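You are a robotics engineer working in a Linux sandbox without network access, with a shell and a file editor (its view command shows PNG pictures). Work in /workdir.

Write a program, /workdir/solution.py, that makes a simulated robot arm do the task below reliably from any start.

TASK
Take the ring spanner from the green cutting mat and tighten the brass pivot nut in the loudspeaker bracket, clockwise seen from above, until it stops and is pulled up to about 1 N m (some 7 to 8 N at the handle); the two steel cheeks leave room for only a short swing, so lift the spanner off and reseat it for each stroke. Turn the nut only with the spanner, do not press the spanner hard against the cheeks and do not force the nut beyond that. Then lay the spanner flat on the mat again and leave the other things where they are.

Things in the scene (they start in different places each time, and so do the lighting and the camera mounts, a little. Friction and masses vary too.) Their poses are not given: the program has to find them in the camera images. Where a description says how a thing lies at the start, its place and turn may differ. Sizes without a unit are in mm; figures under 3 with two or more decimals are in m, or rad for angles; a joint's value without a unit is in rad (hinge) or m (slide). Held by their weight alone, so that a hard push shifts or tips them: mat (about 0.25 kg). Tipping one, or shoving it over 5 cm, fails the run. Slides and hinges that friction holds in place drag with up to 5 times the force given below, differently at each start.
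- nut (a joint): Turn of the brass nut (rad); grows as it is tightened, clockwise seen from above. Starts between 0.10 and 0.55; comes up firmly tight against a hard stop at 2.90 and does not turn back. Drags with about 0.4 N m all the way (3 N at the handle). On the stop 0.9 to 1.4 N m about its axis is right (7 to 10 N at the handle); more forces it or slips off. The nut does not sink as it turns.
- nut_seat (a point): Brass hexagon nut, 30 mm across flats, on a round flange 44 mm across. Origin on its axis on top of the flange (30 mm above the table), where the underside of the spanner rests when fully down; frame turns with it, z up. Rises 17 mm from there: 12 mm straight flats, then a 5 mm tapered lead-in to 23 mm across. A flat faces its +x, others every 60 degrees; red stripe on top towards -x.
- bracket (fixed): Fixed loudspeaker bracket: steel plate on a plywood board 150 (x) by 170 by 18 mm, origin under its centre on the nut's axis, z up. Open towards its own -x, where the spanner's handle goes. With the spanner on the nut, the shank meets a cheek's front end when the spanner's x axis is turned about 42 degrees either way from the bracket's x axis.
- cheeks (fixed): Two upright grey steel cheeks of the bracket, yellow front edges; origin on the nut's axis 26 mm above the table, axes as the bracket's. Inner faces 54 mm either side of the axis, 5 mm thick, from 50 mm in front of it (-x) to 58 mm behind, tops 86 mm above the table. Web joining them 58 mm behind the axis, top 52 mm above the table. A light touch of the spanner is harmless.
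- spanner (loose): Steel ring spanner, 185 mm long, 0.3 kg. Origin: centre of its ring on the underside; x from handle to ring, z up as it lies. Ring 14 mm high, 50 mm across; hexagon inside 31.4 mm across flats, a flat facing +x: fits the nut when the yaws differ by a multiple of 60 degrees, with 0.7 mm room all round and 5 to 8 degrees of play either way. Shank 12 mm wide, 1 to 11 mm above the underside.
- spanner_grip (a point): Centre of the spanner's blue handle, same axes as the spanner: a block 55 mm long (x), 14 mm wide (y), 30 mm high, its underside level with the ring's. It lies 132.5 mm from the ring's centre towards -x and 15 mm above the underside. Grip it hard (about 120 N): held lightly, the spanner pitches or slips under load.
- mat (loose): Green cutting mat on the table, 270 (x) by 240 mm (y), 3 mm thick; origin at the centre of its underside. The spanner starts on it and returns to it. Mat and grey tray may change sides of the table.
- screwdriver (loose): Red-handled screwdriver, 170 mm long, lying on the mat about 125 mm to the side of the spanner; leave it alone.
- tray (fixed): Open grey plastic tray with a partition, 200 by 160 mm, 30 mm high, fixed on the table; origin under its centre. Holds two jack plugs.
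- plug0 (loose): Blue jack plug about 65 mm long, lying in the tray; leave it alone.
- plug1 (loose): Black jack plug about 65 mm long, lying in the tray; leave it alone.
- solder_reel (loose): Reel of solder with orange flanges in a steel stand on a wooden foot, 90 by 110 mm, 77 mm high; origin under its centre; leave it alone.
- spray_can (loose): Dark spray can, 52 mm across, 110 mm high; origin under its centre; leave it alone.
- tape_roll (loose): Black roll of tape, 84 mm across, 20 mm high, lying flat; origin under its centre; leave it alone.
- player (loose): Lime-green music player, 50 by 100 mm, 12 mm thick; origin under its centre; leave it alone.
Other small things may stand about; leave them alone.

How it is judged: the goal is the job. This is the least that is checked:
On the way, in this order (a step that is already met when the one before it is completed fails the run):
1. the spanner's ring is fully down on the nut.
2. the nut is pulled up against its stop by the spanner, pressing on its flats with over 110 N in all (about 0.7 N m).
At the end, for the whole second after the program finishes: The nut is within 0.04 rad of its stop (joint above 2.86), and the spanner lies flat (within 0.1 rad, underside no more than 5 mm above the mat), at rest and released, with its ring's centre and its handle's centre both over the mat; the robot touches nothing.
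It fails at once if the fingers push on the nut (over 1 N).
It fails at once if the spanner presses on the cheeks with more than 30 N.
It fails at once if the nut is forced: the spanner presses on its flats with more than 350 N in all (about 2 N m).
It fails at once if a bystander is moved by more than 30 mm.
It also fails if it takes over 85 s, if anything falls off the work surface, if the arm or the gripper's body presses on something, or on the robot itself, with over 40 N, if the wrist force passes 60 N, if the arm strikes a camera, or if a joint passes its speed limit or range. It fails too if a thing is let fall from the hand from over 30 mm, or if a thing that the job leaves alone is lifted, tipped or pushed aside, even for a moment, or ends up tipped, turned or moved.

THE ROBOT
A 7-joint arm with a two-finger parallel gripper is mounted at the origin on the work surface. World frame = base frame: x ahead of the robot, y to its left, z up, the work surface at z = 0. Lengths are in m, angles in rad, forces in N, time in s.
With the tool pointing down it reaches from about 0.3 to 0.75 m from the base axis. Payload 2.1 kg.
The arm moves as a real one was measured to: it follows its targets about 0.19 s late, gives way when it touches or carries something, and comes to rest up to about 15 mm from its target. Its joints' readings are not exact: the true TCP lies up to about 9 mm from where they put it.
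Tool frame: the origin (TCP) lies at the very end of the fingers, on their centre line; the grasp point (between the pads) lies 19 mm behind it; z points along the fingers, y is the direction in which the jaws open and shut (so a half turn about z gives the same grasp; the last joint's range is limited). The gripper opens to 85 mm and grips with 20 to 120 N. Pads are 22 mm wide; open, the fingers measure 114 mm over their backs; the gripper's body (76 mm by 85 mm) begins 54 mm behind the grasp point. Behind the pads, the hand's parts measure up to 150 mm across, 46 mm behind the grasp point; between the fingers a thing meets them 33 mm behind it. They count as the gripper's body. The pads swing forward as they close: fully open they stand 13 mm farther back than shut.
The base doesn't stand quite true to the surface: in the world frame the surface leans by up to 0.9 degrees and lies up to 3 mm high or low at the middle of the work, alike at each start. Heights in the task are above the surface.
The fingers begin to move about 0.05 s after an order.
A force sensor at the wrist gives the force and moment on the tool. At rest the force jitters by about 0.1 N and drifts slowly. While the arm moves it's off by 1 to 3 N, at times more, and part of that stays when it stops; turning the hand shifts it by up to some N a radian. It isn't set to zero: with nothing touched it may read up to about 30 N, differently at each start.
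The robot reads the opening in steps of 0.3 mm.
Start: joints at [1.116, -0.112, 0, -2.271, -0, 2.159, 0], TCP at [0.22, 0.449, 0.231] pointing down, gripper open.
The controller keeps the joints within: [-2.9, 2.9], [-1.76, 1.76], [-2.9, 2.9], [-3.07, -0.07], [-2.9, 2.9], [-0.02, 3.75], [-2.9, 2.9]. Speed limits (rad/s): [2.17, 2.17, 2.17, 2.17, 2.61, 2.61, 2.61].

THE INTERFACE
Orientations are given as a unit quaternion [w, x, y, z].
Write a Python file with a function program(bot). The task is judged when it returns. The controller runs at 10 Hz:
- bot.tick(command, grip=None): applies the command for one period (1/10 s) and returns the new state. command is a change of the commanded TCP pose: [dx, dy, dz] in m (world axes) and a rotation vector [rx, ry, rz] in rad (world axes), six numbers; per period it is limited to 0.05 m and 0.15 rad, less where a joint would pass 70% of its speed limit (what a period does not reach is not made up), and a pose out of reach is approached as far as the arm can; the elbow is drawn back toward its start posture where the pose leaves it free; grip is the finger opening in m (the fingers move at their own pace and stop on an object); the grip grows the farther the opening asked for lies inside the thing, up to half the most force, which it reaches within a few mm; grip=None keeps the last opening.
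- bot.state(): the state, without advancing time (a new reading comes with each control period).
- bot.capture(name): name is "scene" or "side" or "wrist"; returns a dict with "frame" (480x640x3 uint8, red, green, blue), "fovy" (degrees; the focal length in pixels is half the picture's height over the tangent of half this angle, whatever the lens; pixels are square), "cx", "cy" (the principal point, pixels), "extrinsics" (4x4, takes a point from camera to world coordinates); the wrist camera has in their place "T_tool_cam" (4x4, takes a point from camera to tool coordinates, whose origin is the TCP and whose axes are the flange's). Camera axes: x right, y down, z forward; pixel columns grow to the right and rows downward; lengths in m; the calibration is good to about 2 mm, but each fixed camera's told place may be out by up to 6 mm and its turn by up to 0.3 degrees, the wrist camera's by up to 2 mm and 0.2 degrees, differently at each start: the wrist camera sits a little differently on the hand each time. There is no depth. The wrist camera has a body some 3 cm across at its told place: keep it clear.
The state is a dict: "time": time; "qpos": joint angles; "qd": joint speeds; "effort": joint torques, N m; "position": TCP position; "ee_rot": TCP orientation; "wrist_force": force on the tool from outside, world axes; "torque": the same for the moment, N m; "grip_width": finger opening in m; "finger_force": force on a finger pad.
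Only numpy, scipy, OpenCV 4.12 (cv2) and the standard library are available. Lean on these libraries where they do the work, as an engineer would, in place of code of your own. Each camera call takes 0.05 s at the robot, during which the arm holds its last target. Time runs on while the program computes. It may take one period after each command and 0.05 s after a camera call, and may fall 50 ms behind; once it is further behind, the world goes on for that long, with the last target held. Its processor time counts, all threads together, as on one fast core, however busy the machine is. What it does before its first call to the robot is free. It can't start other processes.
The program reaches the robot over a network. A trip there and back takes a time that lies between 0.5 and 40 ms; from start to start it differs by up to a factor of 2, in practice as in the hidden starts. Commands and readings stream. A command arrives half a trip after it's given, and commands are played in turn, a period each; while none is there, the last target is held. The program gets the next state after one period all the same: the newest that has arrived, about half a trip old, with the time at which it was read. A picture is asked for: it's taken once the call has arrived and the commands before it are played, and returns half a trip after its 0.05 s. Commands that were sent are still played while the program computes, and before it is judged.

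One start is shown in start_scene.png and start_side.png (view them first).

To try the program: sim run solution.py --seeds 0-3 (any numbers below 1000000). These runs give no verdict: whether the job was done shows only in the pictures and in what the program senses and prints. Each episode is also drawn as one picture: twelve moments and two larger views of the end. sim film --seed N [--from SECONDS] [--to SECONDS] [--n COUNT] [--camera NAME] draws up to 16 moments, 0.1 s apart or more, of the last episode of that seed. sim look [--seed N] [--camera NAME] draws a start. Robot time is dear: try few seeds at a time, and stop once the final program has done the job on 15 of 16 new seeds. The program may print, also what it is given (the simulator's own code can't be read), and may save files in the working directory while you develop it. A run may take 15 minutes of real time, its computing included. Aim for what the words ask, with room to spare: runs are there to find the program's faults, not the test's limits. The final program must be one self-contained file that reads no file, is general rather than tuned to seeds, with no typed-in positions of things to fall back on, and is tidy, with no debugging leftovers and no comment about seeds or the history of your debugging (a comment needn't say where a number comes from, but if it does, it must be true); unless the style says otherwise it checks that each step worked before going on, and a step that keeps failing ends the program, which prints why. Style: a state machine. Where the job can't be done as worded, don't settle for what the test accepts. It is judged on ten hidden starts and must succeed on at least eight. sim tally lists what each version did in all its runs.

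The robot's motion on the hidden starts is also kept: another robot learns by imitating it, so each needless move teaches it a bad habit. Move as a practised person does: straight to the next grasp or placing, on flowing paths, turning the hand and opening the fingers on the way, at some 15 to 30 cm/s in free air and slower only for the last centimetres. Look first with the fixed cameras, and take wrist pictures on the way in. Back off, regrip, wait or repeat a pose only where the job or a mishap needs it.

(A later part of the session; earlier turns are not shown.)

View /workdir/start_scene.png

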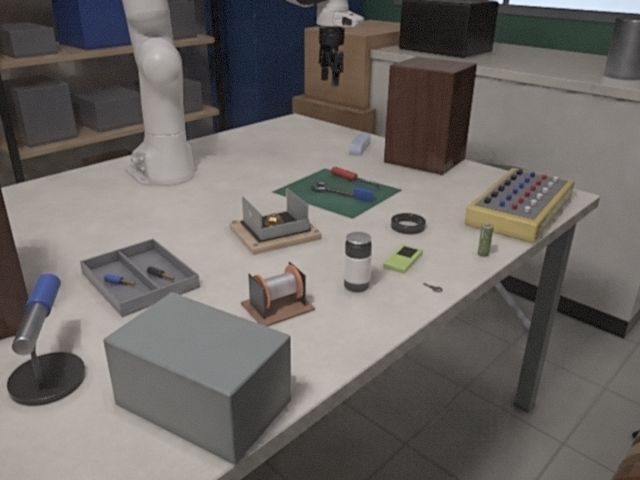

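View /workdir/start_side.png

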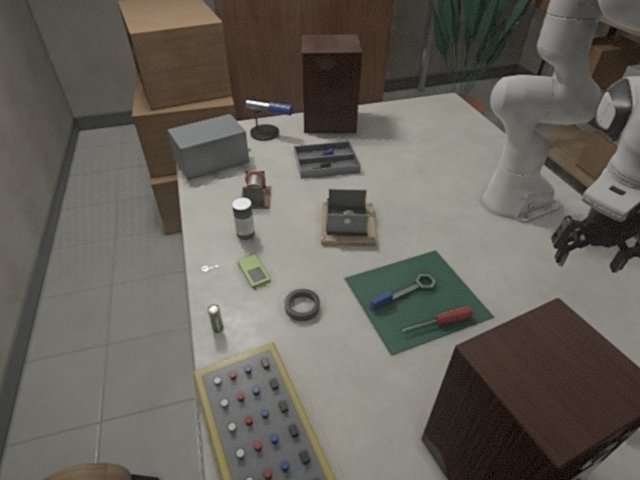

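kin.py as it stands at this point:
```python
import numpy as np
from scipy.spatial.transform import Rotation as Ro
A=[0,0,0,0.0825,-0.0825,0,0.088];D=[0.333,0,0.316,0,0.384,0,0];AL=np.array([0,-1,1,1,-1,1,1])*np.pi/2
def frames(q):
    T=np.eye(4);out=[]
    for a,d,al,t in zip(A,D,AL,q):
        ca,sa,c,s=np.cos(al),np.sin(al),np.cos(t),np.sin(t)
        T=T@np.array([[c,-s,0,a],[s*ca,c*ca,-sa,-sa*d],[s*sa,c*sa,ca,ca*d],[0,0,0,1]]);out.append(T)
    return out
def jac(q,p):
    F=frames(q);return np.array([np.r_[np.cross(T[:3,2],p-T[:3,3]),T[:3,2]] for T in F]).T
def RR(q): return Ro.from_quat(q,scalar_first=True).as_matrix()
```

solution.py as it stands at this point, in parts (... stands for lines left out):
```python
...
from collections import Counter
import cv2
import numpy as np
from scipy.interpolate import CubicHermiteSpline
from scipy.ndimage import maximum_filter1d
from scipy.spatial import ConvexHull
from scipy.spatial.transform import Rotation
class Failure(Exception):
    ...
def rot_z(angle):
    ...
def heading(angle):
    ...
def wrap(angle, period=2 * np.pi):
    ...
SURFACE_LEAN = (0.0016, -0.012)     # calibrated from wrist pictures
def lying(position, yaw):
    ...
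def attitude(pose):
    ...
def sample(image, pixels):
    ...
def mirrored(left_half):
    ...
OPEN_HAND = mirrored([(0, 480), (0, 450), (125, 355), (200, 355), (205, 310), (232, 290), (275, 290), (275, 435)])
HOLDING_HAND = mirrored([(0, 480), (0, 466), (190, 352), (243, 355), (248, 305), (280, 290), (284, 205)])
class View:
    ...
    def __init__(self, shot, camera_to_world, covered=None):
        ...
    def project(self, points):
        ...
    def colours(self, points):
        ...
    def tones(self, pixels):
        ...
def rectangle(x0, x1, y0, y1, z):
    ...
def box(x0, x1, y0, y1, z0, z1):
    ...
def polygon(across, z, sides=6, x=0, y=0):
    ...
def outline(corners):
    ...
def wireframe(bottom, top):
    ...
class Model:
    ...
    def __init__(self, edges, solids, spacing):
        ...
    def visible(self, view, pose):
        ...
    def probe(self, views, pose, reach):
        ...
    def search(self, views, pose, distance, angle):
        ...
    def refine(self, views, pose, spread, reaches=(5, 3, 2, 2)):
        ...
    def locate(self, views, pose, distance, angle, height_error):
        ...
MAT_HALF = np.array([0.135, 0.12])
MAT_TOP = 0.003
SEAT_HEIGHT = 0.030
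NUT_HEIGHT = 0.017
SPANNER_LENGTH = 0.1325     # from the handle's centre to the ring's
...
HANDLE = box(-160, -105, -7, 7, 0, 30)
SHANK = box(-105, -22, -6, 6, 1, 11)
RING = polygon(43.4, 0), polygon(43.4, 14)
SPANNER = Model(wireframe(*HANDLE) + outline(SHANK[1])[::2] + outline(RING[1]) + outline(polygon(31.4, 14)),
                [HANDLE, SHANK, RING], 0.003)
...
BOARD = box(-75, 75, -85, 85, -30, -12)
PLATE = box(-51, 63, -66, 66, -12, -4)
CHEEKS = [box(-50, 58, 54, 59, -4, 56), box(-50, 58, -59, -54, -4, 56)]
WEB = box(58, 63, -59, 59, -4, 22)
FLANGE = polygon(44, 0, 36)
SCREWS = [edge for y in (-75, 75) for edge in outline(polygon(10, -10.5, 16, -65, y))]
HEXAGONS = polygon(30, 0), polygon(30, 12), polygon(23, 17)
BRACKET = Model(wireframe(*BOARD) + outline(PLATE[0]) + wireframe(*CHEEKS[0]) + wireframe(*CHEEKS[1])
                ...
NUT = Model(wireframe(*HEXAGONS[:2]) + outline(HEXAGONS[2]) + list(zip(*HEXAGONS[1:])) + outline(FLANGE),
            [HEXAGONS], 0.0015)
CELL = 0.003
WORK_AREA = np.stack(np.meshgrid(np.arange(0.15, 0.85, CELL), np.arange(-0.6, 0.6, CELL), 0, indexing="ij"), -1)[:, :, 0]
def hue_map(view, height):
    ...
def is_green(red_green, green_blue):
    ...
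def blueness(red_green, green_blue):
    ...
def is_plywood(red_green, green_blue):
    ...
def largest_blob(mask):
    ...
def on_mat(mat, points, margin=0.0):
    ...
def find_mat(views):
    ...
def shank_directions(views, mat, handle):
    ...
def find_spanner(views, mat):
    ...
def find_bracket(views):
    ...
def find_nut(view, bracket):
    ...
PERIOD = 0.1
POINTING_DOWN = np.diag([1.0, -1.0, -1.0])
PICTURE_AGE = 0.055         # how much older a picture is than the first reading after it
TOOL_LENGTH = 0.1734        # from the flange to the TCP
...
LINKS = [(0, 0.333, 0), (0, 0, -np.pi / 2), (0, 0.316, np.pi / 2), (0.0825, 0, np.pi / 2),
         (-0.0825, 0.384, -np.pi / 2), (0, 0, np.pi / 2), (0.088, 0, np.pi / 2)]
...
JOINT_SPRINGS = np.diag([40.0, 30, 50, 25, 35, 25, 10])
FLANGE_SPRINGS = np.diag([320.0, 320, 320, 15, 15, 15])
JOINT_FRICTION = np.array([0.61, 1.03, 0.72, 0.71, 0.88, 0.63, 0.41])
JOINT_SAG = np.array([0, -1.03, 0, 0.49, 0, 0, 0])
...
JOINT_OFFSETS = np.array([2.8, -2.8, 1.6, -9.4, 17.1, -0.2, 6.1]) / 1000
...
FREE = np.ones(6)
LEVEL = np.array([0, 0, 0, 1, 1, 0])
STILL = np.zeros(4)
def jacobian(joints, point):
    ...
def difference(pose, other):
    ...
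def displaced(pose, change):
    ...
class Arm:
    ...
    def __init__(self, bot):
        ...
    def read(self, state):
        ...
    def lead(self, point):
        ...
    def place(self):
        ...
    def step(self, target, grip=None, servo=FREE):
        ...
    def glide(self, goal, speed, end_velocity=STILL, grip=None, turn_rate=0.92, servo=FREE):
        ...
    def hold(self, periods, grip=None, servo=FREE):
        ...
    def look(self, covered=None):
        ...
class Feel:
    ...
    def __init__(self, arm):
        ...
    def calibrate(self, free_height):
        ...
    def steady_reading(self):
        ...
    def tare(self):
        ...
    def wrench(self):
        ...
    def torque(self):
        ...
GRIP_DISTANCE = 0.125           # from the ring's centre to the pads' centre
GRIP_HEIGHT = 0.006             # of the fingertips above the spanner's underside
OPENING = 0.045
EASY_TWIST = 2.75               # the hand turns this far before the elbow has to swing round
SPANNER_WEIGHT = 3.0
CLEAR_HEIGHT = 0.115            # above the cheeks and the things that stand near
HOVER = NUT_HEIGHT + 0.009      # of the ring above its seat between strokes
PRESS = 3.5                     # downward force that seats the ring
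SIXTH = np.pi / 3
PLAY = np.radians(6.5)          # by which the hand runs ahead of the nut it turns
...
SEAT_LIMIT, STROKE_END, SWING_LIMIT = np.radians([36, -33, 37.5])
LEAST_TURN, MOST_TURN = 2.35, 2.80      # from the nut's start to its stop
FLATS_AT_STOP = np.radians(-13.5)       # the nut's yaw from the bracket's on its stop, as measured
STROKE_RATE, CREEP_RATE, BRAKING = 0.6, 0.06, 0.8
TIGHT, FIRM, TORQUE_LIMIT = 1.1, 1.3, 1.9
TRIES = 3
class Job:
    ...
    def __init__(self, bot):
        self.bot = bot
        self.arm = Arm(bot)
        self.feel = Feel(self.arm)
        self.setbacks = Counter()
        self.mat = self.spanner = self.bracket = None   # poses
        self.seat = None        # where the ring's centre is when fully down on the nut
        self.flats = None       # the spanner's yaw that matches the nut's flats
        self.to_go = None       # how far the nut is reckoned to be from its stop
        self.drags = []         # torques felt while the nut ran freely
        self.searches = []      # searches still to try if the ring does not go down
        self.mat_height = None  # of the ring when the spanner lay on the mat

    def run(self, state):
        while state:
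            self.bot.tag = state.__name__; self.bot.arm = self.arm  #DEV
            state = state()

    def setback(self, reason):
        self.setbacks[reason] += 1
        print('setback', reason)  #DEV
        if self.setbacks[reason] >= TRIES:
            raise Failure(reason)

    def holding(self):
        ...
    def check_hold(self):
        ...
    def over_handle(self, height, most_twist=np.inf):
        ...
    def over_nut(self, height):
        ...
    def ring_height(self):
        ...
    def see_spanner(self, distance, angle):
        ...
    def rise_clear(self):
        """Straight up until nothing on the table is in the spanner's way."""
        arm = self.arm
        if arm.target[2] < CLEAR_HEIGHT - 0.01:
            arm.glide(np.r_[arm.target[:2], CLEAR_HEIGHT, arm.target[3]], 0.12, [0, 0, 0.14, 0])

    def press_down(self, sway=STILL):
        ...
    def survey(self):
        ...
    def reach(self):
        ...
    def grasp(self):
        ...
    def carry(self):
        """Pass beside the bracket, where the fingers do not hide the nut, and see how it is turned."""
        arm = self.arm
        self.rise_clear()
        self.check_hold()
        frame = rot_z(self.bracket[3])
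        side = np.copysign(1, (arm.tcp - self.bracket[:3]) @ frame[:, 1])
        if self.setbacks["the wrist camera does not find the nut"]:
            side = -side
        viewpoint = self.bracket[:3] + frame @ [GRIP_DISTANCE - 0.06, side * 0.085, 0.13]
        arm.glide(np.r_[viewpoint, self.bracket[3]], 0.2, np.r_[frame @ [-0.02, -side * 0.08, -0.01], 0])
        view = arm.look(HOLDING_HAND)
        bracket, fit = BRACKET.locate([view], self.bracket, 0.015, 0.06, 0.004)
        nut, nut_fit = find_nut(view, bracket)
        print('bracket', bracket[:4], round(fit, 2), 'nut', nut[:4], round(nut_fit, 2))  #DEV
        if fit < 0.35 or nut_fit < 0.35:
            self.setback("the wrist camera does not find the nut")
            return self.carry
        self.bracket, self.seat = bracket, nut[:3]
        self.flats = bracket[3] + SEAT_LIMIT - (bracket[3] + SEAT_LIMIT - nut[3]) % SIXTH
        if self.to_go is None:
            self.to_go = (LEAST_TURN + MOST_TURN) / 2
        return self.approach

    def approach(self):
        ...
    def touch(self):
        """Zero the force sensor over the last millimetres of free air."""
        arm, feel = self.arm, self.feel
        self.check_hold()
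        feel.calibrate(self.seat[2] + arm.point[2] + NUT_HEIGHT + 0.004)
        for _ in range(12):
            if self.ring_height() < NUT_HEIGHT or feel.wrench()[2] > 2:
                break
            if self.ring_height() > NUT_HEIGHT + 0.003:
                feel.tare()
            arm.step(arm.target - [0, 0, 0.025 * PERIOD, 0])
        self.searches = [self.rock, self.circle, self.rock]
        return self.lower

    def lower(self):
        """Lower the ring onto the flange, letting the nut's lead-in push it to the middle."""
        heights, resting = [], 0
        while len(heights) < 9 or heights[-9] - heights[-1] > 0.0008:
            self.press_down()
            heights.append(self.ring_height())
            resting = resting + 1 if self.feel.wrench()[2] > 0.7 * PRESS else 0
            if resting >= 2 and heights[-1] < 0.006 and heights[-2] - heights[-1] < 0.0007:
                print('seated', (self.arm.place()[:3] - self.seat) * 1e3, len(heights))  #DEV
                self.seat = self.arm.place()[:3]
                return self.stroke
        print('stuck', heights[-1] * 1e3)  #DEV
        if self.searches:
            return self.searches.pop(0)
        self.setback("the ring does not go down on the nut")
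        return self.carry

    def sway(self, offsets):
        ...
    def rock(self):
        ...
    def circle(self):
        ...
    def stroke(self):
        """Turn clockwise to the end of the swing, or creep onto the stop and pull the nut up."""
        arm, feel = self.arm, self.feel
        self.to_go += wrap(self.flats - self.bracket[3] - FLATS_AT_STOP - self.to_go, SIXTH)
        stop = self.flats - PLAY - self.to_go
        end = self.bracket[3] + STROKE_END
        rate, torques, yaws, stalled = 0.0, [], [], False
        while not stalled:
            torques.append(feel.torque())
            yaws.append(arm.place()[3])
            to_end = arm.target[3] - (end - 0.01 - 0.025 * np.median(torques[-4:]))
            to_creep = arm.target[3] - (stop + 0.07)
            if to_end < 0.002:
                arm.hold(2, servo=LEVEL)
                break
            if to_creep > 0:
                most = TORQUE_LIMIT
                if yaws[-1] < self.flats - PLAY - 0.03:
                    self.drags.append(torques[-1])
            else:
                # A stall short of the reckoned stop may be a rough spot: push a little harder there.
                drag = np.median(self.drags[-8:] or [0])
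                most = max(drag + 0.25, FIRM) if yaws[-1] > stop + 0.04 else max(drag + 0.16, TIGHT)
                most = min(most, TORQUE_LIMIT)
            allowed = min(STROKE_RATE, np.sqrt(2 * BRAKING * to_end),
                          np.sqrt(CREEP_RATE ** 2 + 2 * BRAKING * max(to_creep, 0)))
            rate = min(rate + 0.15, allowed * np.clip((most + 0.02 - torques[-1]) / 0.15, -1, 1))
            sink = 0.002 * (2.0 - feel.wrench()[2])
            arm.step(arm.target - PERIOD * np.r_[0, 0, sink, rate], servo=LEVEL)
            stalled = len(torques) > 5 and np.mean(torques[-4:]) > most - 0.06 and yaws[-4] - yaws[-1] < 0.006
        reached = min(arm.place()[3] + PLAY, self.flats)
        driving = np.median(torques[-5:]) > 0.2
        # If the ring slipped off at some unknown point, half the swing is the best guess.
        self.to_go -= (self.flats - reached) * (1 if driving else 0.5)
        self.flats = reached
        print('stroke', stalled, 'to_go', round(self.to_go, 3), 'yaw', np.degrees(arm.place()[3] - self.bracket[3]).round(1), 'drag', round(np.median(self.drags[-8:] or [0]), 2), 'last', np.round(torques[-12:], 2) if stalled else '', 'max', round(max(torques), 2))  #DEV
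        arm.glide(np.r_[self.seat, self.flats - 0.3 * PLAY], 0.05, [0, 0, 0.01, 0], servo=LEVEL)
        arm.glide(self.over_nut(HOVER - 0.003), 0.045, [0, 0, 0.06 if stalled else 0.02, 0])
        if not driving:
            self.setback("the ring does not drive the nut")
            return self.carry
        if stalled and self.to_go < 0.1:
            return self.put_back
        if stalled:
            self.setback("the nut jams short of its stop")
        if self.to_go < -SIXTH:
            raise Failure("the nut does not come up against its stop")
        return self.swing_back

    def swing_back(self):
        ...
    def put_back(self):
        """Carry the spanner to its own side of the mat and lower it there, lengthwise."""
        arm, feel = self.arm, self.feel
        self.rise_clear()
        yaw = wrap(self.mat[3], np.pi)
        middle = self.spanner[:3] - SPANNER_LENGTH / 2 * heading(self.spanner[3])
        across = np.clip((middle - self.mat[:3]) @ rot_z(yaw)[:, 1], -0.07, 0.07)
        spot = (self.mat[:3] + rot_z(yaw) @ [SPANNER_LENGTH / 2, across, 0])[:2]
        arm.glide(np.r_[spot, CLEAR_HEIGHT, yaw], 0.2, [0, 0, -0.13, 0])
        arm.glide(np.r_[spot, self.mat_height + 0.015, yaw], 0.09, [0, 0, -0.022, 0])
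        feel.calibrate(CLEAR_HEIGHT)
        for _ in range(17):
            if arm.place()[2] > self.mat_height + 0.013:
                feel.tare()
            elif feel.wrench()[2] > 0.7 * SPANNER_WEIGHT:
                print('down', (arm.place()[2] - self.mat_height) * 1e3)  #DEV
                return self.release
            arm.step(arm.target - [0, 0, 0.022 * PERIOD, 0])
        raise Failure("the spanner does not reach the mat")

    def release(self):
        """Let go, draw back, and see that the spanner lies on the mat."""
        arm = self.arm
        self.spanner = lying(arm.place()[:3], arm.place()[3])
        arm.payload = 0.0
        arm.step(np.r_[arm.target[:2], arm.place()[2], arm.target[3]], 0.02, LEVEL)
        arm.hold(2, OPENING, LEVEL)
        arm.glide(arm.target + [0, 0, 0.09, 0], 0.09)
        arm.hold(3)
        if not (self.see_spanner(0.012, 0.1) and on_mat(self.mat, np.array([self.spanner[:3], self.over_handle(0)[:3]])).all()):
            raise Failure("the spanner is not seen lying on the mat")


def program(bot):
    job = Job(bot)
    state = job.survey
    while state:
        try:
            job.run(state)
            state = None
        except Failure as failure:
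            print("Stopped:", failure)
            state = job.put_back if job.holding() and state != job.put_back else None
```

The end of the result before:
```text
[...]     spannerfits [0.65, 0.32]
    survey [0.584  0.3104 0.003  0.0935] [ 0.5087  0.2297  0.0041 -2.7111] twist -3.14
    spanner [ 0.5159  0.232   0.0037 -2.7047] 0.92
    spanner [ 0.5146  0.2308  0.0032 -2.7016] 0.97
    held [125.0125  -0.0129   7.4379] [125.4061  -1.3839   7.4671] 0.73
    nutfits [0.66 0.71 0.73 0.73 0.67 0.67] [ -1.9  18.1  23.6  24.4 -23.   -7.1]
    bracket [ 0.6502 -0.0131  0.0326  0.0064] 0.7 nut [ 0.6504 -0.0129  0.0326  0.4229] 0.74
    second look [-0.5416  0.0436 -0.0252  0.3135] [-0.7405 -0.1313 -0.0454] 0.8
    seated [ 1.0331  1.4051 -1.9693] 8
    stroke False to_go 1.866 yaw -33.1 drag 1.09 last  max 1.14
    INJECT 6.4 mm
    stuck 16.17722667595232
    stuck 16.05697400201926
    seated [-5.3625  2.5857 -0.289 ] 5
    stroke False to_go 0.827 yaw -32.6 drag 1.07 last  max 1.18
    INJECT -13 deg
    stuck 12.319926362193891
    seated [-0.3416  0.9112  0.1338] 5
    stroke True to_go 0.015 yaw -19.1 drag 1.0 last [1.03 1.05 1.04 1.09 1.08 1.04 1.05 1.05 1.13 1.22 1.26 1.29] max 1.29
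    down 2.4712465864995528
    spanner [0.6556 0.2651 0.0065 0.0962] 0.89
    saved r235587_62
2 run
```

```bash
cd /workdir; python3 - <<'E'
s=open('solution.py').read()
def rep(a,b):
    global s
    assert a in s,a
    s=s.replace(a,b)
rep("        self.searches = []      # searches still to try if the ring does not go down","        self.searches = None    # searches still to try, once the ring has stuck")
rep("        self.searches = [self.rock, self.circle, self.rock]\n","        self.searches = None\n")
rep("""        if self.searches:
""","""        if self.searches is None:
            on_top = heights[-1] > NUT_HEIGHT - 0.003
            self.searches = [self.circle, self.rock, self.circle] if on_top else [self.rock, self.circle, self.rock]
        if self.searches:
""")
rep("""        while state:
            self.bot.tag = state.__name__; self.bot.arm = self.arm  #DEV
            state = state()
""",'''        """Run from a state to the end; False if a step failed for good."""
        try:
            while state:
                self.bot.tag = state.__name__; self.bot.arm = self.arm  #DEV
                state = state()
        except Failure as failure:
            print("Stopped:", failure)
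            return False
        return True
''')
s=s[:s.index("def program(bot)")]+'''def program(bot):
    job = Job(bot)
    if not job.run(job.survey) and job.holding():
        job.run(job.put_back)
'''
open('solution.py','w').write(s)
E
cat > pl.py <<'E'
import numpy as np,pickle,sys,cv2
from kin import RR
im=np.full((500*len(sys.argv[1:]),1900,3),255,'u1')
for k,f in enumerate(sys.argv[1:]):
    log,_=pickle.load(open(f'd/{f}.pkl','rb'));t=np.array([s['time'] for s in log]);P=np.array([s['position'] for s in log]);y=np.unwrap([np.arctan2(*RR(s['ee_rot'])[1::-1,0]) for s in log])
    v=np.linalg.norm(np.gradient(P,t,axis=0),axis=1);o=500*k+480
    for h in range(0,5):cv2.line(im,(0,o-h*110),(1900,o-h*110),(220,220,220))
    for d,c in((v*1100,(0,0,255)),(P[:,2]*1100,(255,0,0)),(np.abs(np.gradient(y,t))*220,(0,160,0))):cv2.polylines(im,[np.c_[t*47,o-d].astype('i4')],False,c,1,cv2.LINE_AA)
    for i in range(len(log)):
        if i==0 or log[i]['tag']!=log[i-1]['tag']:cv2.putText(im,log[i]['tag'],(int(t[i]*47),500*k+20+15*(i%3)),0,.45,(0,0,0));cv2.line(im,(int(t[i]*47),o),(int(t[i]*47),o-420),(200,200,200))
cv2.imwrite('d/z.png',im)
E
python3 pl.py r235278_897 r235288_717 r235281_676
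```

View /workdir/d/z.png

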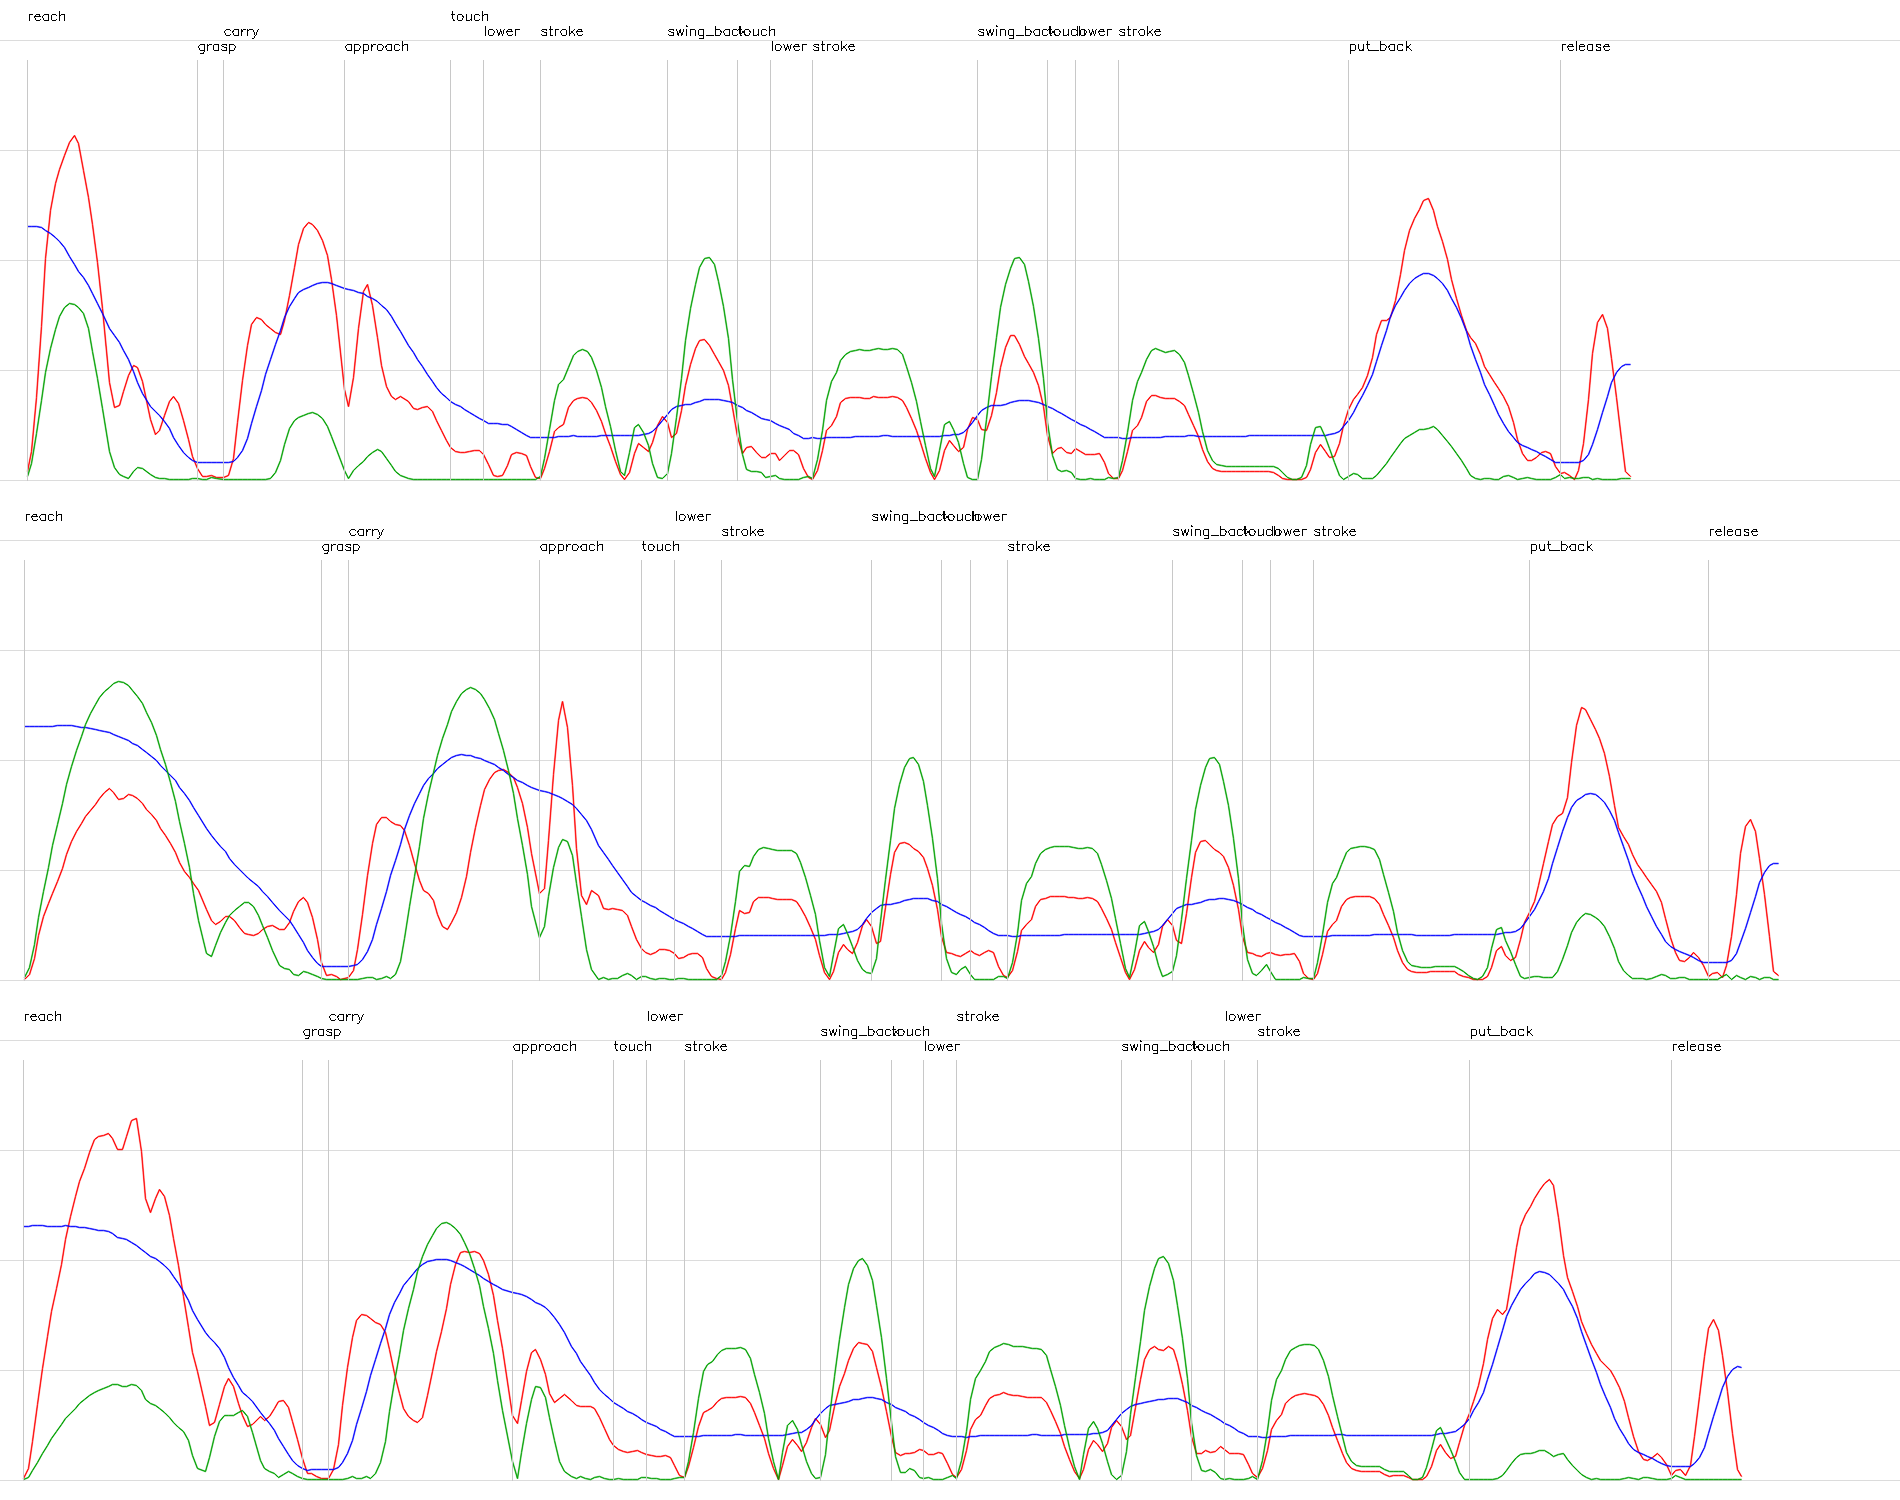

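```bash
cd /workdir; python3 - <<'E'
s=open('solution.py').read()
def rep(a,b):
    global s
    assert a in s,a
    s=s.replace(a,b)
rep("0.12, [0, 0, 0.14, 0])","0.12, [0, 0, 0.1, 0])")
rep("0.2, [0, 0, -0.13, 0])","0.2, [0, 0, -0.1, 0])")
rep("[-0.02, -side * 0.08, -0.01]","[-0.02, -side * 0.1, -0.01]")
rep("""        print('setback', reason)  #DEV
        if self.setbacks[reason] >= TRIES:
            raise Failure(reason)
""","""        if self.setbacks[reason] >= TRIES:
            raise Failure(reason)
        print("Trying again:", reason)
""")
rep("""        if self.searches:
""","""        if self.searches:
            print(f"The ring sticks {1000 * heights[-1]:.0f} mm above its seat; searching.")
""")
rep("""        if stalled and self.to_go < 0.1:
""","""        if stalled and self.to_go < 0.1:
            print(f"Nut pulled up to {np.mean(torques[-4:]):.2f} N m (peak {max(torques):.2f}), "
                  f"{self.to_go:.3f} rad from where its stop was reckoned.")
""")
rep("""        if not (self.see_spanner(0.012, 0.1) and on_mat(self.mat, np.array([self.spanner[:3], self.over_handle(0)[:3]])).all()):
            raise Failure("the spanner is not seen lying on the mat")
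""","""        seen = self.see_spanner(0.012, 0.1)
        if not (seen and on_mat(self.mat, self.spanner[:3]) and on_mat(self.mat, self.over_handle(0)[:3])):
            raise Failure("the spanner is not seen lying on the mat")
        print("The spanner lies on the mat.")
""")
rep("""        if self.setbacks["the wrist camera does not find the nut"]:
            side = -side
""","""        unseen = "the wrist camera does not find the nut"
        if self.setbacks[unseen]:
            side = -side
""")
rep("""self.setback("the wrist camera does not find the nut")""","self.setback(unseen)")
open('with_prints.py','w').write(s)
open('solution.py','w').write(''.join(l for l in s.splitlines(True) if '#DEV' not in l))
E
awk 'length>120{print FILENAME": "FNR}' solution.py; sed -n '1,30p;300,700p' solution.py
```

```text
solution.py: 226
"""Tighten the bracket's pivot nut with the ring spanner, then lay the spanner back on its mat.

The fixed cameras give rough places. Wrist pictures taken on the way refine them by fitting
edge models. The ring is seated and the nut pulled up by feel, with the wrist force sensor.
Units are m, rad, N and s, except that shapes are written in mm.
"""
from collections import Counter

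import cv2
import numpy as np
from scipy.interpolate import CubicHermiteSpline
from scipy.ndimage import maximum_filter1d
from scipy.spatial import ConvexHull
from scipy.spatial.transform import Rotation


class Failure(Exception):
    """The job cannot go on; the message says why."""


def rot_z(angle):
    c, s = np.cos(angle), np.sin(angle)
    return np.array([[c, -s, 0], [s, c, 0], [0, 0, 1]])


def heading(angle):
    return np.array([np.cos(angle), np.sin(angle), 0.0])


def wrap(angle, period=2 * np.pi):
    if fit < 0.3:
        raise Failure("the spanner is not in sight")
    return pose


def find_bracket(views):
    """Places with a rim of plywood, judged by how well the bracket's edges fit there.

    The bracket must open towards the robot's side for the handle to be within reach.
    """
    wood = sum(is_plywood(*hue_map(view, 0.018)).astype(np.float32) for view in views)
    span = np.arange(-45, 46) * CELL
    patch = np.stack(np.meshgrid(span, span, indexing="ij"), -1)
    yaws = np.radians(np.arange(-45, 46, 5))
    scores = []
    for yaw in yaws:
        inset = np.min([0.075, 0.085] - np.abs(patch @ rot_z(yaw)[:2, :2]), axis=-1)
        rim = (inset > 0) & (inset < 0.018)
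        kernel = (rim - 0.5 * ((inset < -0.018) & (inset > -0.035)) - 0.3 * (inset > 0.025)) / rim.sum()
        scores.append(cv2.filter2D(wood, -1, kernel.astype(np.float32), borderType=cv2.BORDER_CONSTANT))
    scores, fits = np.array(scores), []
    for _ in range(3):
        turn, *cell = np.unravel_index(np.argmax(scores), scores.shape)
        centre = WORK_AREA[tuple(cell)]
        pose, fit = BRACKET.locate(views, lying(centre + [0, 0, SEAT_HEIGHT], yaws[turn]), 0.018, 0.12, 0.002)
        fits.append((fit * scores[turn, *cell], pose))
        scores[:, np.linalg.norm(WORK_AREA - centre, axis=-1) < 0.05] = 0
    merit, pose = max(fits, key=lambda fit: fit[0])
    if merit < 0.1:
        raise Failure("the bracket is not in sight")
    return pose


def find_nut(view, bracket):
    """The nut's pose, with its yaw up to a sixth of a turn, and how well it fits."""
    spread = [0.003, 0.003, 0.0002, 0.4, 0.001, 0.001]
    fits = [NUT.refine([view], bracket + [0, 0, 0, yaw, 0, 0], spread, (3, 2))[0]
            for yaw in np.radians(np.arange(0, 60, 10))]
    merits = [np.mean(np.tanh(NUT.probe([view], pose, 0.5)[0].max(1) / 2)) for pose in fits]
    return NUT.refine([view], fits[np.argmax(merits)], spread, (2, 2))


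# ---------------------------------------------------------------- the arm
PERIOD = 0.1
POINTING_DOWN = np.diag([1.0, -1.0, -1.0])
PICTURE_AGE = 0.055         # how much older a picture is than the first reading after it
TOOL_LENGTH = 0.1734        # from the flange to the TCP
# Modified Denavit-Hartenberg table: a, d, alpha.
LINKS = [(0, 0.333, 0), (0, 0, -np.pi / 2), (0, 0.316, np.pi / 2), (0.0825, 0, np.pi / 2),
         (-0.0825, 0.384, -np.pi / 2), (0, 0, np.pi / 2), (0.088, 0, np.pi / 2)]
# The arm behaves as springs at the joints and the flange, with dry friction and a little sag.
JOINT_SPRINGS = np.diag([40.0, 30, 50, 25, 35, 25, 10])
FLANGE_SPRINGS = np.diag([320.0, 320, 320, 15, 15, 15])
JOINT_FRICTION = np.array([0.61, 1.03, 0.72, 0.71, 0.88, 0.63, 0.41])
JOINT_SAG = np.array([0, -1.03, 0, 0.49, 0, 0, 0])
# True joint angles less their readings, calibrated from wrist pictures and seatings.
JOINT_OFFSETS = np.array([2.8, -2.8, 1.6, -9.4, 17.1, -0.2, 6.1]) / 1000
# Which errors (x, y, z, then turns about them) the servo corrects; in the rest the arm gives way.
FREE = np.ones(6)
LEVEL = np.array([0, 0, 0, 1, 1, 0])
STILL = np.zeros(4)


def jacobian(joints, point):
    rot, origin, axes, origins = np.eye(3), np.zeros(3), [], []
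    for (a, d, alpha), angle in zip(LINKS, joints):
        c, s = np.cos(alpha), np.sin(alpha)
        rot = rot @ [[1, 0, 0], [0, c, -s], [0, s, c]]
        origin = origin + rot @ [a, 0, d]
        rot = rot @ rot_z(angle)
        axes.append(rot[:, 2])
        origins.append(origin)
    return np.hstack([np.cross(axes, point - np.array(origins)), axes]).T


def difference(pose, other):
    """The shift and rotation vector from one (position, rotation) to another."""
    return np.r_[pose[0] - other[0], Rotation.from_matrix(pose[1] @ other[1].T).as_rotvec()]


def displaced(pose, change):
    return pose[0] + change[:3], Rotation.from_rotvec(change[3:]).as_matrix() @ pose[1]


class Arm:
    """Leads a point fixed in the downward-pointing hand along targets [x, y, z, yaw]."""

    def __init__(self, bot):
        self.bot = bot
        self.record = []
        self.read(bot.state())
        self.point = np.zeros(3)
        self.target = np.r_[self.tcp, np.arctan2(self.rot[1, 0], self.rot[0, 0])]
        self.velocity = STILL
        self.wanted = self.expected = (self.tcp, self.rot)
        self.commanded = displaced(self.wanted, -self.misreading)
        self.sliding = np.zeros(7)
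        self.trim = np.zeros(6)
        self.payload = 0.0

    def read(self, state):
        self.state = state
        told = np.array(state["position"]), Rotation.from_quat(state["ee_rot"], scalar_first=True).as_matrix()
        self.misreading = jacobian(state["qpos"], told[0]) @ JOINT_OFFSETS
        self.tcp, self.rot = displaced(told, self.misreading)
        self.wrench = np.r_[state["wrist_force"], state["torque"]]
        if not self.record or state["time"] > self.record[-1][0]:
            self.record.append([state["time"], *self.tcp, *self.rot[:2, 0], *self.wrench[:2]])

    def lead(self, point):
        """Make the targets refer to another point, given in the tool frame."""
        self.target = self.target + np.r_[self.wanted[1] @ (point - self.point), 0]
        self.point = point

    def place(self):
        """Measured [x, y, z, yaw] of the point that is led."""
        yaw = self.target[3] + wrap(np.arctan2(self.rot[1, 0], self.rot[0, 0]) - self.target[3])
        return np.r_[self.tcp + self.rot @ self.point, yaw]

    def step(self, target, grip=None, servo=FREE):
        """One period towards the target, making up for the joints' friction and sag."""
        rot = rot_z(target[3]) @ POINTING_DOWN
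        wanted = (target[:3] - rot @ self.point, rot)
        error = servo * difference(self.expected, (self.tcp, self.rot))
        at_tcp = jacobian(self.state["qpos"], self.tcp)
        at_flange = jacobian(self.state["qpos"], self.tcp - TOOL_LENGTH * self.rot[:, 2])
        joint_motion = np.linalg.pinv(at_tcp) @ (difference(wanted, self.wanted) + 0.35 * error)
        self.sliding = np.clip(self.sliding + joint_motion / 0.004, -1, 1)
        lag = difference(self.wanted, self.expected)
        self.trim += 0.06 * error / (1 + np.sum((lag / np.repeat([0.008, 0.053], 3)) ** 2))
        torque = 0.82 * JOINT_FRICTION * self.sliding + JOINT_SAG + self.payload * at_tcp[2]
        give = at_tcp @ np.linalg.solve(JOINT_SPRINGS + at_flange.T @ FLANGE_SPRINGS @ at_flange, torque)
        command = difference(displaced(wanted, give - self.misreading + self.trim + 0.5 * error), self.commanded)
        command /= max(1, np.linalg.norm(command[:3]) / 0.048, np.linalg.norm(command[3:]) / 0.145)
        self.read(self.bot.tick(command, grip))
        self.commanded = displaced(self.commanded, command)
        self.wanted, self.expected = wanted, displaced(self.expected, 0.48 * lag)
        self.velocity, self.target = (target - self.target) / PERIOD, np.array(target)

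    def glide(self, goal, speed, end_velocity=STILL, grip=None, turn_rate=0.92, servo=FREE):
        """A smooth curve that carries on from the present velocity; speed and turn_rate are means."""
        span = goal - self.target
        swing = wrap(np.arctan2(goal[1], goal[0]) - np.arctan2(self.target[1], self.target[0]))
        duration = max(np.linalg.norm(span[:3]) / speed, abs(span[3]) / turn_rate, abs(span[3] - swing) / 1.0, 0.3)
        times = PERIOD * np.arange(1, np.ceil(duration / PERIOD) + 1)
        for target in CubicHermiteSpline([0, times[-1]], [self.target, goal], [self.velocity, end_velocity])(times):
            self.step(target, grip, servo)

    def hold(self, periods, grip=None, servo=FREE):
        for _ in range(periods):
            self.step(self.target, grip, servo)

    def look(self, covered=None):
        """A wrist picture, placed where the hand was when it was taken."""
        before, start = (self.tcp, self.rot), self.state["time"]
        shot = self.bot.capture("wrist")
        self.read(self.bot.state())
        share = 1 - PICTURE_AGE / max(self.state["time"] - start, 0.05)
        tool = np.eye(4)
        tool[:3, 3], tool[:3, :3] = displaced(before, share * difference((self.tcp, self.rot), before))
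        self.expected = displaced(self.expected, 0.3 * difference(self.wanted, self.expected))
        return View(shot, tool @ shot["T_tool_cam"], covered)


class Feel:
    """The wrist sensor, less its reading in free air. Part of that reading turns with the hand."""

    def __init__(self, arm):
        self.arm = arm
        self.turning = np.zeros(3)
        self.recent = []

    def calibrate(self, free_height):
        """Fit the part that turns to all readings from above free_height, and start a new zero."""
        time, x, y, z, cos, sin, force_x, force_y = np.array(self.arm.record).T
        acceleration = np.gradient(np.gradient(x + 1j * y, time), time)
        terms = np.c_[cos + 1j * sin, np.ones_like(x), acceleration]
        free = z > free_height
        turning = np.linalg.lstsq(terms[free], (force_x + 1j * force_y)[free], rcond=None)[0][0]
        self.turning = np.array([turning.real, -turning.imag, 0])
        self.recent = []
        self.tare()

    def steady_reading(self):
        return self.arm.wrench - np.r_[self.arm.rot @ self.turning, 0, 0, 0]

    def tare(self):
        self.recent = self.recent[-3:] + [self.steady_reading()]

    def wrench(self):
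        return self.steady_reading() - np.mean(self.recent, axis=0)

    def torque(self):
        """The clockwise torque that the hand exerts about the upright axis through the point led."""
        wrench = self.wrench()
        return wrench[5] - np.cross(self.arm.rot @ self.arm.point, wrench[:3])[2]


# ---------------------------------------------------------------- the job
GRIP_DISTANCE = 0.125           # from the ring's centre to the pads' centre
GRIP_HEIGHT = 0.006             # of the fingertips above the spanner's underside
OPENING = 0.045
EASY_TWIST = 2.75               # the hand turns this far before the elbow has to swing round
SPANNER_WEIGHT = 3.0
CLEAR_HEIGHT = 0.115            # above the cheeks and the things that stand near
HOVER = NUT_HEIGHT + 0.009      # of the ring above its seat between strokes
PRESS = 3.5                     # downward force that seats the ring
SIXTH = np.pi / 3
PLAY = np.radians(6.5)          # by which the hand runs ahead of the nut it turns
# The spanner's yaw from the bracket's; the shank meets the cheeks at 42 degrees.
SEAT_LIMIT, STROKE_END, SWING_LIMIT = np.radians([36, -33, 37.5])
LEAST_TURN, MOST_TURN = 2.35, 2.80      # from the nut's start to its stop
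FLATS_AT_STOP = np.radians(-13.5)       # the nut's yaw from the bracket's on its stop, as measured
STROKE_RATE, CREEP_RATE, BRAKING = 0.6, 0.06, 0.8
TIGHT, FIRM, TORQUE_LIMIT = 1.1, 1.3, 1.9
TRIES = 3


class Job:
    """A state machine: each state is a method that returns the next one, or None at the end."""

    def __init__(self, bot):
        self.bot = bot
        self.arm = Arm(bot)
        self.feel = Feel(self.arm)
        self.setbacks = Counter()
        self.mat = self.spanner = self.bracket = None   # poses
        self.seat = None        # where the ring's centre is when fully down on the nut
        self.flats = None       # the spanner's yaw that matches the nut's flats
        self.to_go = None       # how far the nut is reckoned to be from its stop
        self.drags = []         # torques felt while the nut ran freely
        self.searches = None    # searches still to try, once the ring has stuck
        self.mat_height = None  # of the ring when the spanner lay on the mat

    def run(self, state):
        """Run from a state to the end; False if a step failed for good."""
        try:
            while state:
                state = state()
        except Failure as failure:
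            print("Stopped:", failure)
            return False
        return True

    def setback(self, reason):
        self.setbacks[reason] += 1
        if self.setbacks[reason] >= TRIES:
            raise Failure(reason)
        print("Trying again:", reason)

    def holding(self):
        return 0.011 < self.arm.state["grip_width"] < 0.016 and self.arm.state["finger_force"] > 40

    def check_hold(self):
        if not self.holding():
            raise Failure("the spanner has slipped in the fingers")

    def over_handle(self, height, most_twist=np.inf):
        """The TCP's target above the handle, with the hand's x axis towards the ring."""
        position = self.spanner[:3] - GRIP_DISTANCE * heading(self.spanner[3]) + [0, 0, height]
        bearing = np.arctan2(position[1], position[0])
        return np.r_[position, np.clip(self.spanner[3], bearing - most_twist, bearing + most_twist)]

    def over_nut(self, height):
        return np.r_[self.seat + [0, 0, height], self.flats]

    def ring_height(self):
        return self.arm.place()[2] - self.seat[2]

    def see_spanner(self, distance, angle):
        pose, fit = SPANNER.locate([self.arm.look(OPEN_HAND)], self.spanner, distance, angle, 0.004)
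        if fit > 0.45:
            self.spanner = pose
        return fit > 0.45

    def rise_clear(self):
        """Straight up until nothing on the table is in the spanner's way."""
        arm = self.arm
        if arm.target[2] < CLEAR_HEIGHT - 0.01:
            arm.glide(np.r_[arm.target[:2], CLEAR_HEIGHT, arm.target[3]], 0.12, [0, 0, 0.1, 0])

    def press_down(self, sway=STILL):
        """One period of lowering the ring with a light force, giving way to a push from the side."""
        force = self.feel.wrench()[:3]
        sideways = force[:2] * max(0, 1 - 0.8 / (np.linalg.norm(force[:2]) + 1e-9))
        descent = 0.025 * np.clip(1 - force[2] / (1.3 * PRESS), -0.5, 1)
        self.arm.step(self.arm.target + sway + PERIOD * np.r_[0.003 * sideways, -descent, 0], servo=LEVEL)

    # The states.

    def survey(self):
        """Find the things with the fixed cameras."""
        views = [View(shot, np.array(shot["extrinsics"])) for shot in map(self.bot.capture, ("side", "scene"))]
        self.mat = find_mat(views)
        self.spanner = find_spanner(views, self.mat)
        self.bracket = find_bracket(views)
        bearing = np.arctan2(*self.over_handle(0)[1::-1])
        self.spanner[3] = bearing + wrap(self.spanner[3] - bearing)
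        return self.reach

    def reach(self):
        """Bring the open fingers round the handle, looking on the way down."""
        arm = self.arm
        arm.glide(self.over_handle(0.13, EASY_TWIST), 0.22, [0, 0, -0.08, 0], OPENING)
        if not self.see_spanner(0.018, 0.14):
            arm.hold(3)
            if not self.see_spanner(0.03, 0.25):
                self.setback("the wrist camera does not find the spanner")
                return self.survey
        arm.glide(self.over_handle(0.055), 0.09, [0, 0, -0.06, 0], turn_rate=0.25)
        self.see_spanner(0.006, 0.05)
        arm.glide(self.over_handle(GRIP_HEIGHT), 0.055)
        return self.grasp

    def grasp(self):
        """Grip hard, and see where the spanner sits in the hand."""
        arm = self.arm
        arm.hold(2, 0.03)
        arm.hold(3, 0.0, LEVEL)
        if not self.holding():
            arm.hold(3, OPENING)
            self.rise_clear()
            self.setback("the fingers do not close on the handle")
            return self.reach
        yaw = arm.place()[3]
        along = (self.spanner[:3] - arm.tcp) @ heading(self.spanner[3])
        guess = lying([*(arm.tcp + along * heading(yaw))[:2], self.spanner[2]], yaw)
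        seen, fit = SPANNER.refine([arm.look()], guess, [0.003, 0.003, 0.0005, 0.001, 0.001, 0.001], (9, 5, 3, 2))
        arm.lead(((seen if fit > 0.3 else guess)[:3] - arm.tcp) @ arm.rot)
        arm.payload = SPANNER_WEIGHT
        self.mat_height = arm.place()[2]
        return self.carry

    def carry(self):
        """Pass beside the bracket, where the fingers do not hide the nut, and see how it is turned."""
        arm = self.arm
        self.rise_clear()
        self.check_hold()
        frame = rot_z(self.bracket[3])
        side = np.copysign(1, (arm.tcp - self.bracket[:3]) @ frame[:, 1])
        unseen = "the wrist camera does not find the nut"
        if self.setbacks[unseen]:
            side = -side
        viewpoint = self.bracket[:3] + frame @ [GRIP_DISTANCE - 0.06, side * 0.085, 0.13]
        arm.glide(np.r_[viewpoint, self.bracket[3]], 0.2, np.r_[frame @ [-0.02, -side * 0.1, -0.01], 0])
        view = arm.look(HOLDING_HAND)
        bracket, fit = BRACKET.locate([view], self.bracket, 0.015, 0.06, 0.004)
        nut, nut_fit = find_nut(view, bracket)
        if fit < 0.35 or nut_fit < 0.35:
            self.setback(unseen)
            return self.carry
        self.bracket, self.seat = bracket, nut[:3]
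        self.flats = bracket[3] + SEAT_LIMIT - (bracket[3] + SEAT_LIMIT - nut[3]) % SIXTH
        if self.to_go is None:
            self.to_go = (LEAST_TURN + MOST_TURN) / 2
        return self.approach

    def approach(self):
        """Come down between the cheeks, correcting by the board's front, which is still in view."""
        arm = self.arm
        arm.glide(self.over_nut(0.1), 0.12, [0, 0, -0.07, 0], turn_rate=0.65)
        arm.glide(self.over_nut(0.075), 0.09, [0, 0, -0.08, 0])
        views = [arm.look(HOLDING_HAND)]
        bracket, fit = BRACKET.refine(views, BRACKET.search(views, self.bracket, 0.01, 0),
                                      [0.005, 0.005, 0.001, 0.003, 0.001, 0.001])
        if fit > 0.25:
            self.seat = bracket[:3]
        arm.glide(self.over_nut(HOVER), 0.055, [0, 0, -0.025, 0])
        return self.touch

    def touch(self):
        """Zero the force sensor over the last millimetres of free air."""
        arm, feel = self.arm, self.feel
        self.check_hold()
        feel.calibrate(self.seat[2] + arm.point[2] + NUT_HEIGHT + 0.004)
        for _ in range(12):
            if self.ring_height() < NUT_HEIGHT or feel.wrench()[2] > 2:
                break
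            if self.ring_height() > NUT_HEIGHT + 0.003:
                feel.tare()
            arm.step(arm.target - [0, 0, 0.025 * PERIOD, 0])
        self.searches = None
        return self.lower

    def lower(self):
        """Lower the ring onto the flange, letting the nut's lead-in push it to the middle."""
        heights, resting = [], 0
        while len(heights) < 9 or heights[-9] - heights[-1] > 0.0008:
            self.press_down()
            heights.append(self.ring_height())
            resting = resting + 1 if self.feel.wrench()[2] > 0.7 * PRESS else 0
            if resting >= 2 and heights[-1] < 0.006 and heights[-2] - heights[-1] < 0.0007:
                self.seat = self.arm.place()[:3]
                return self.stroke
        if self.searches is None:
            on_top = heights[-1] > NUT_HEIGHT - 0.003
            self.searches = [self.circle, self.rock, self.circle] if on_top else [self.rock, self.circle, self.rock]
        if self.searches:
            print(f"The ring sticks {1000 * heights[-1]:.0f} mm above its seat; searching.")
            return self.searches.pop(0)
        self.setback("the ring does not go down on the nut")
```

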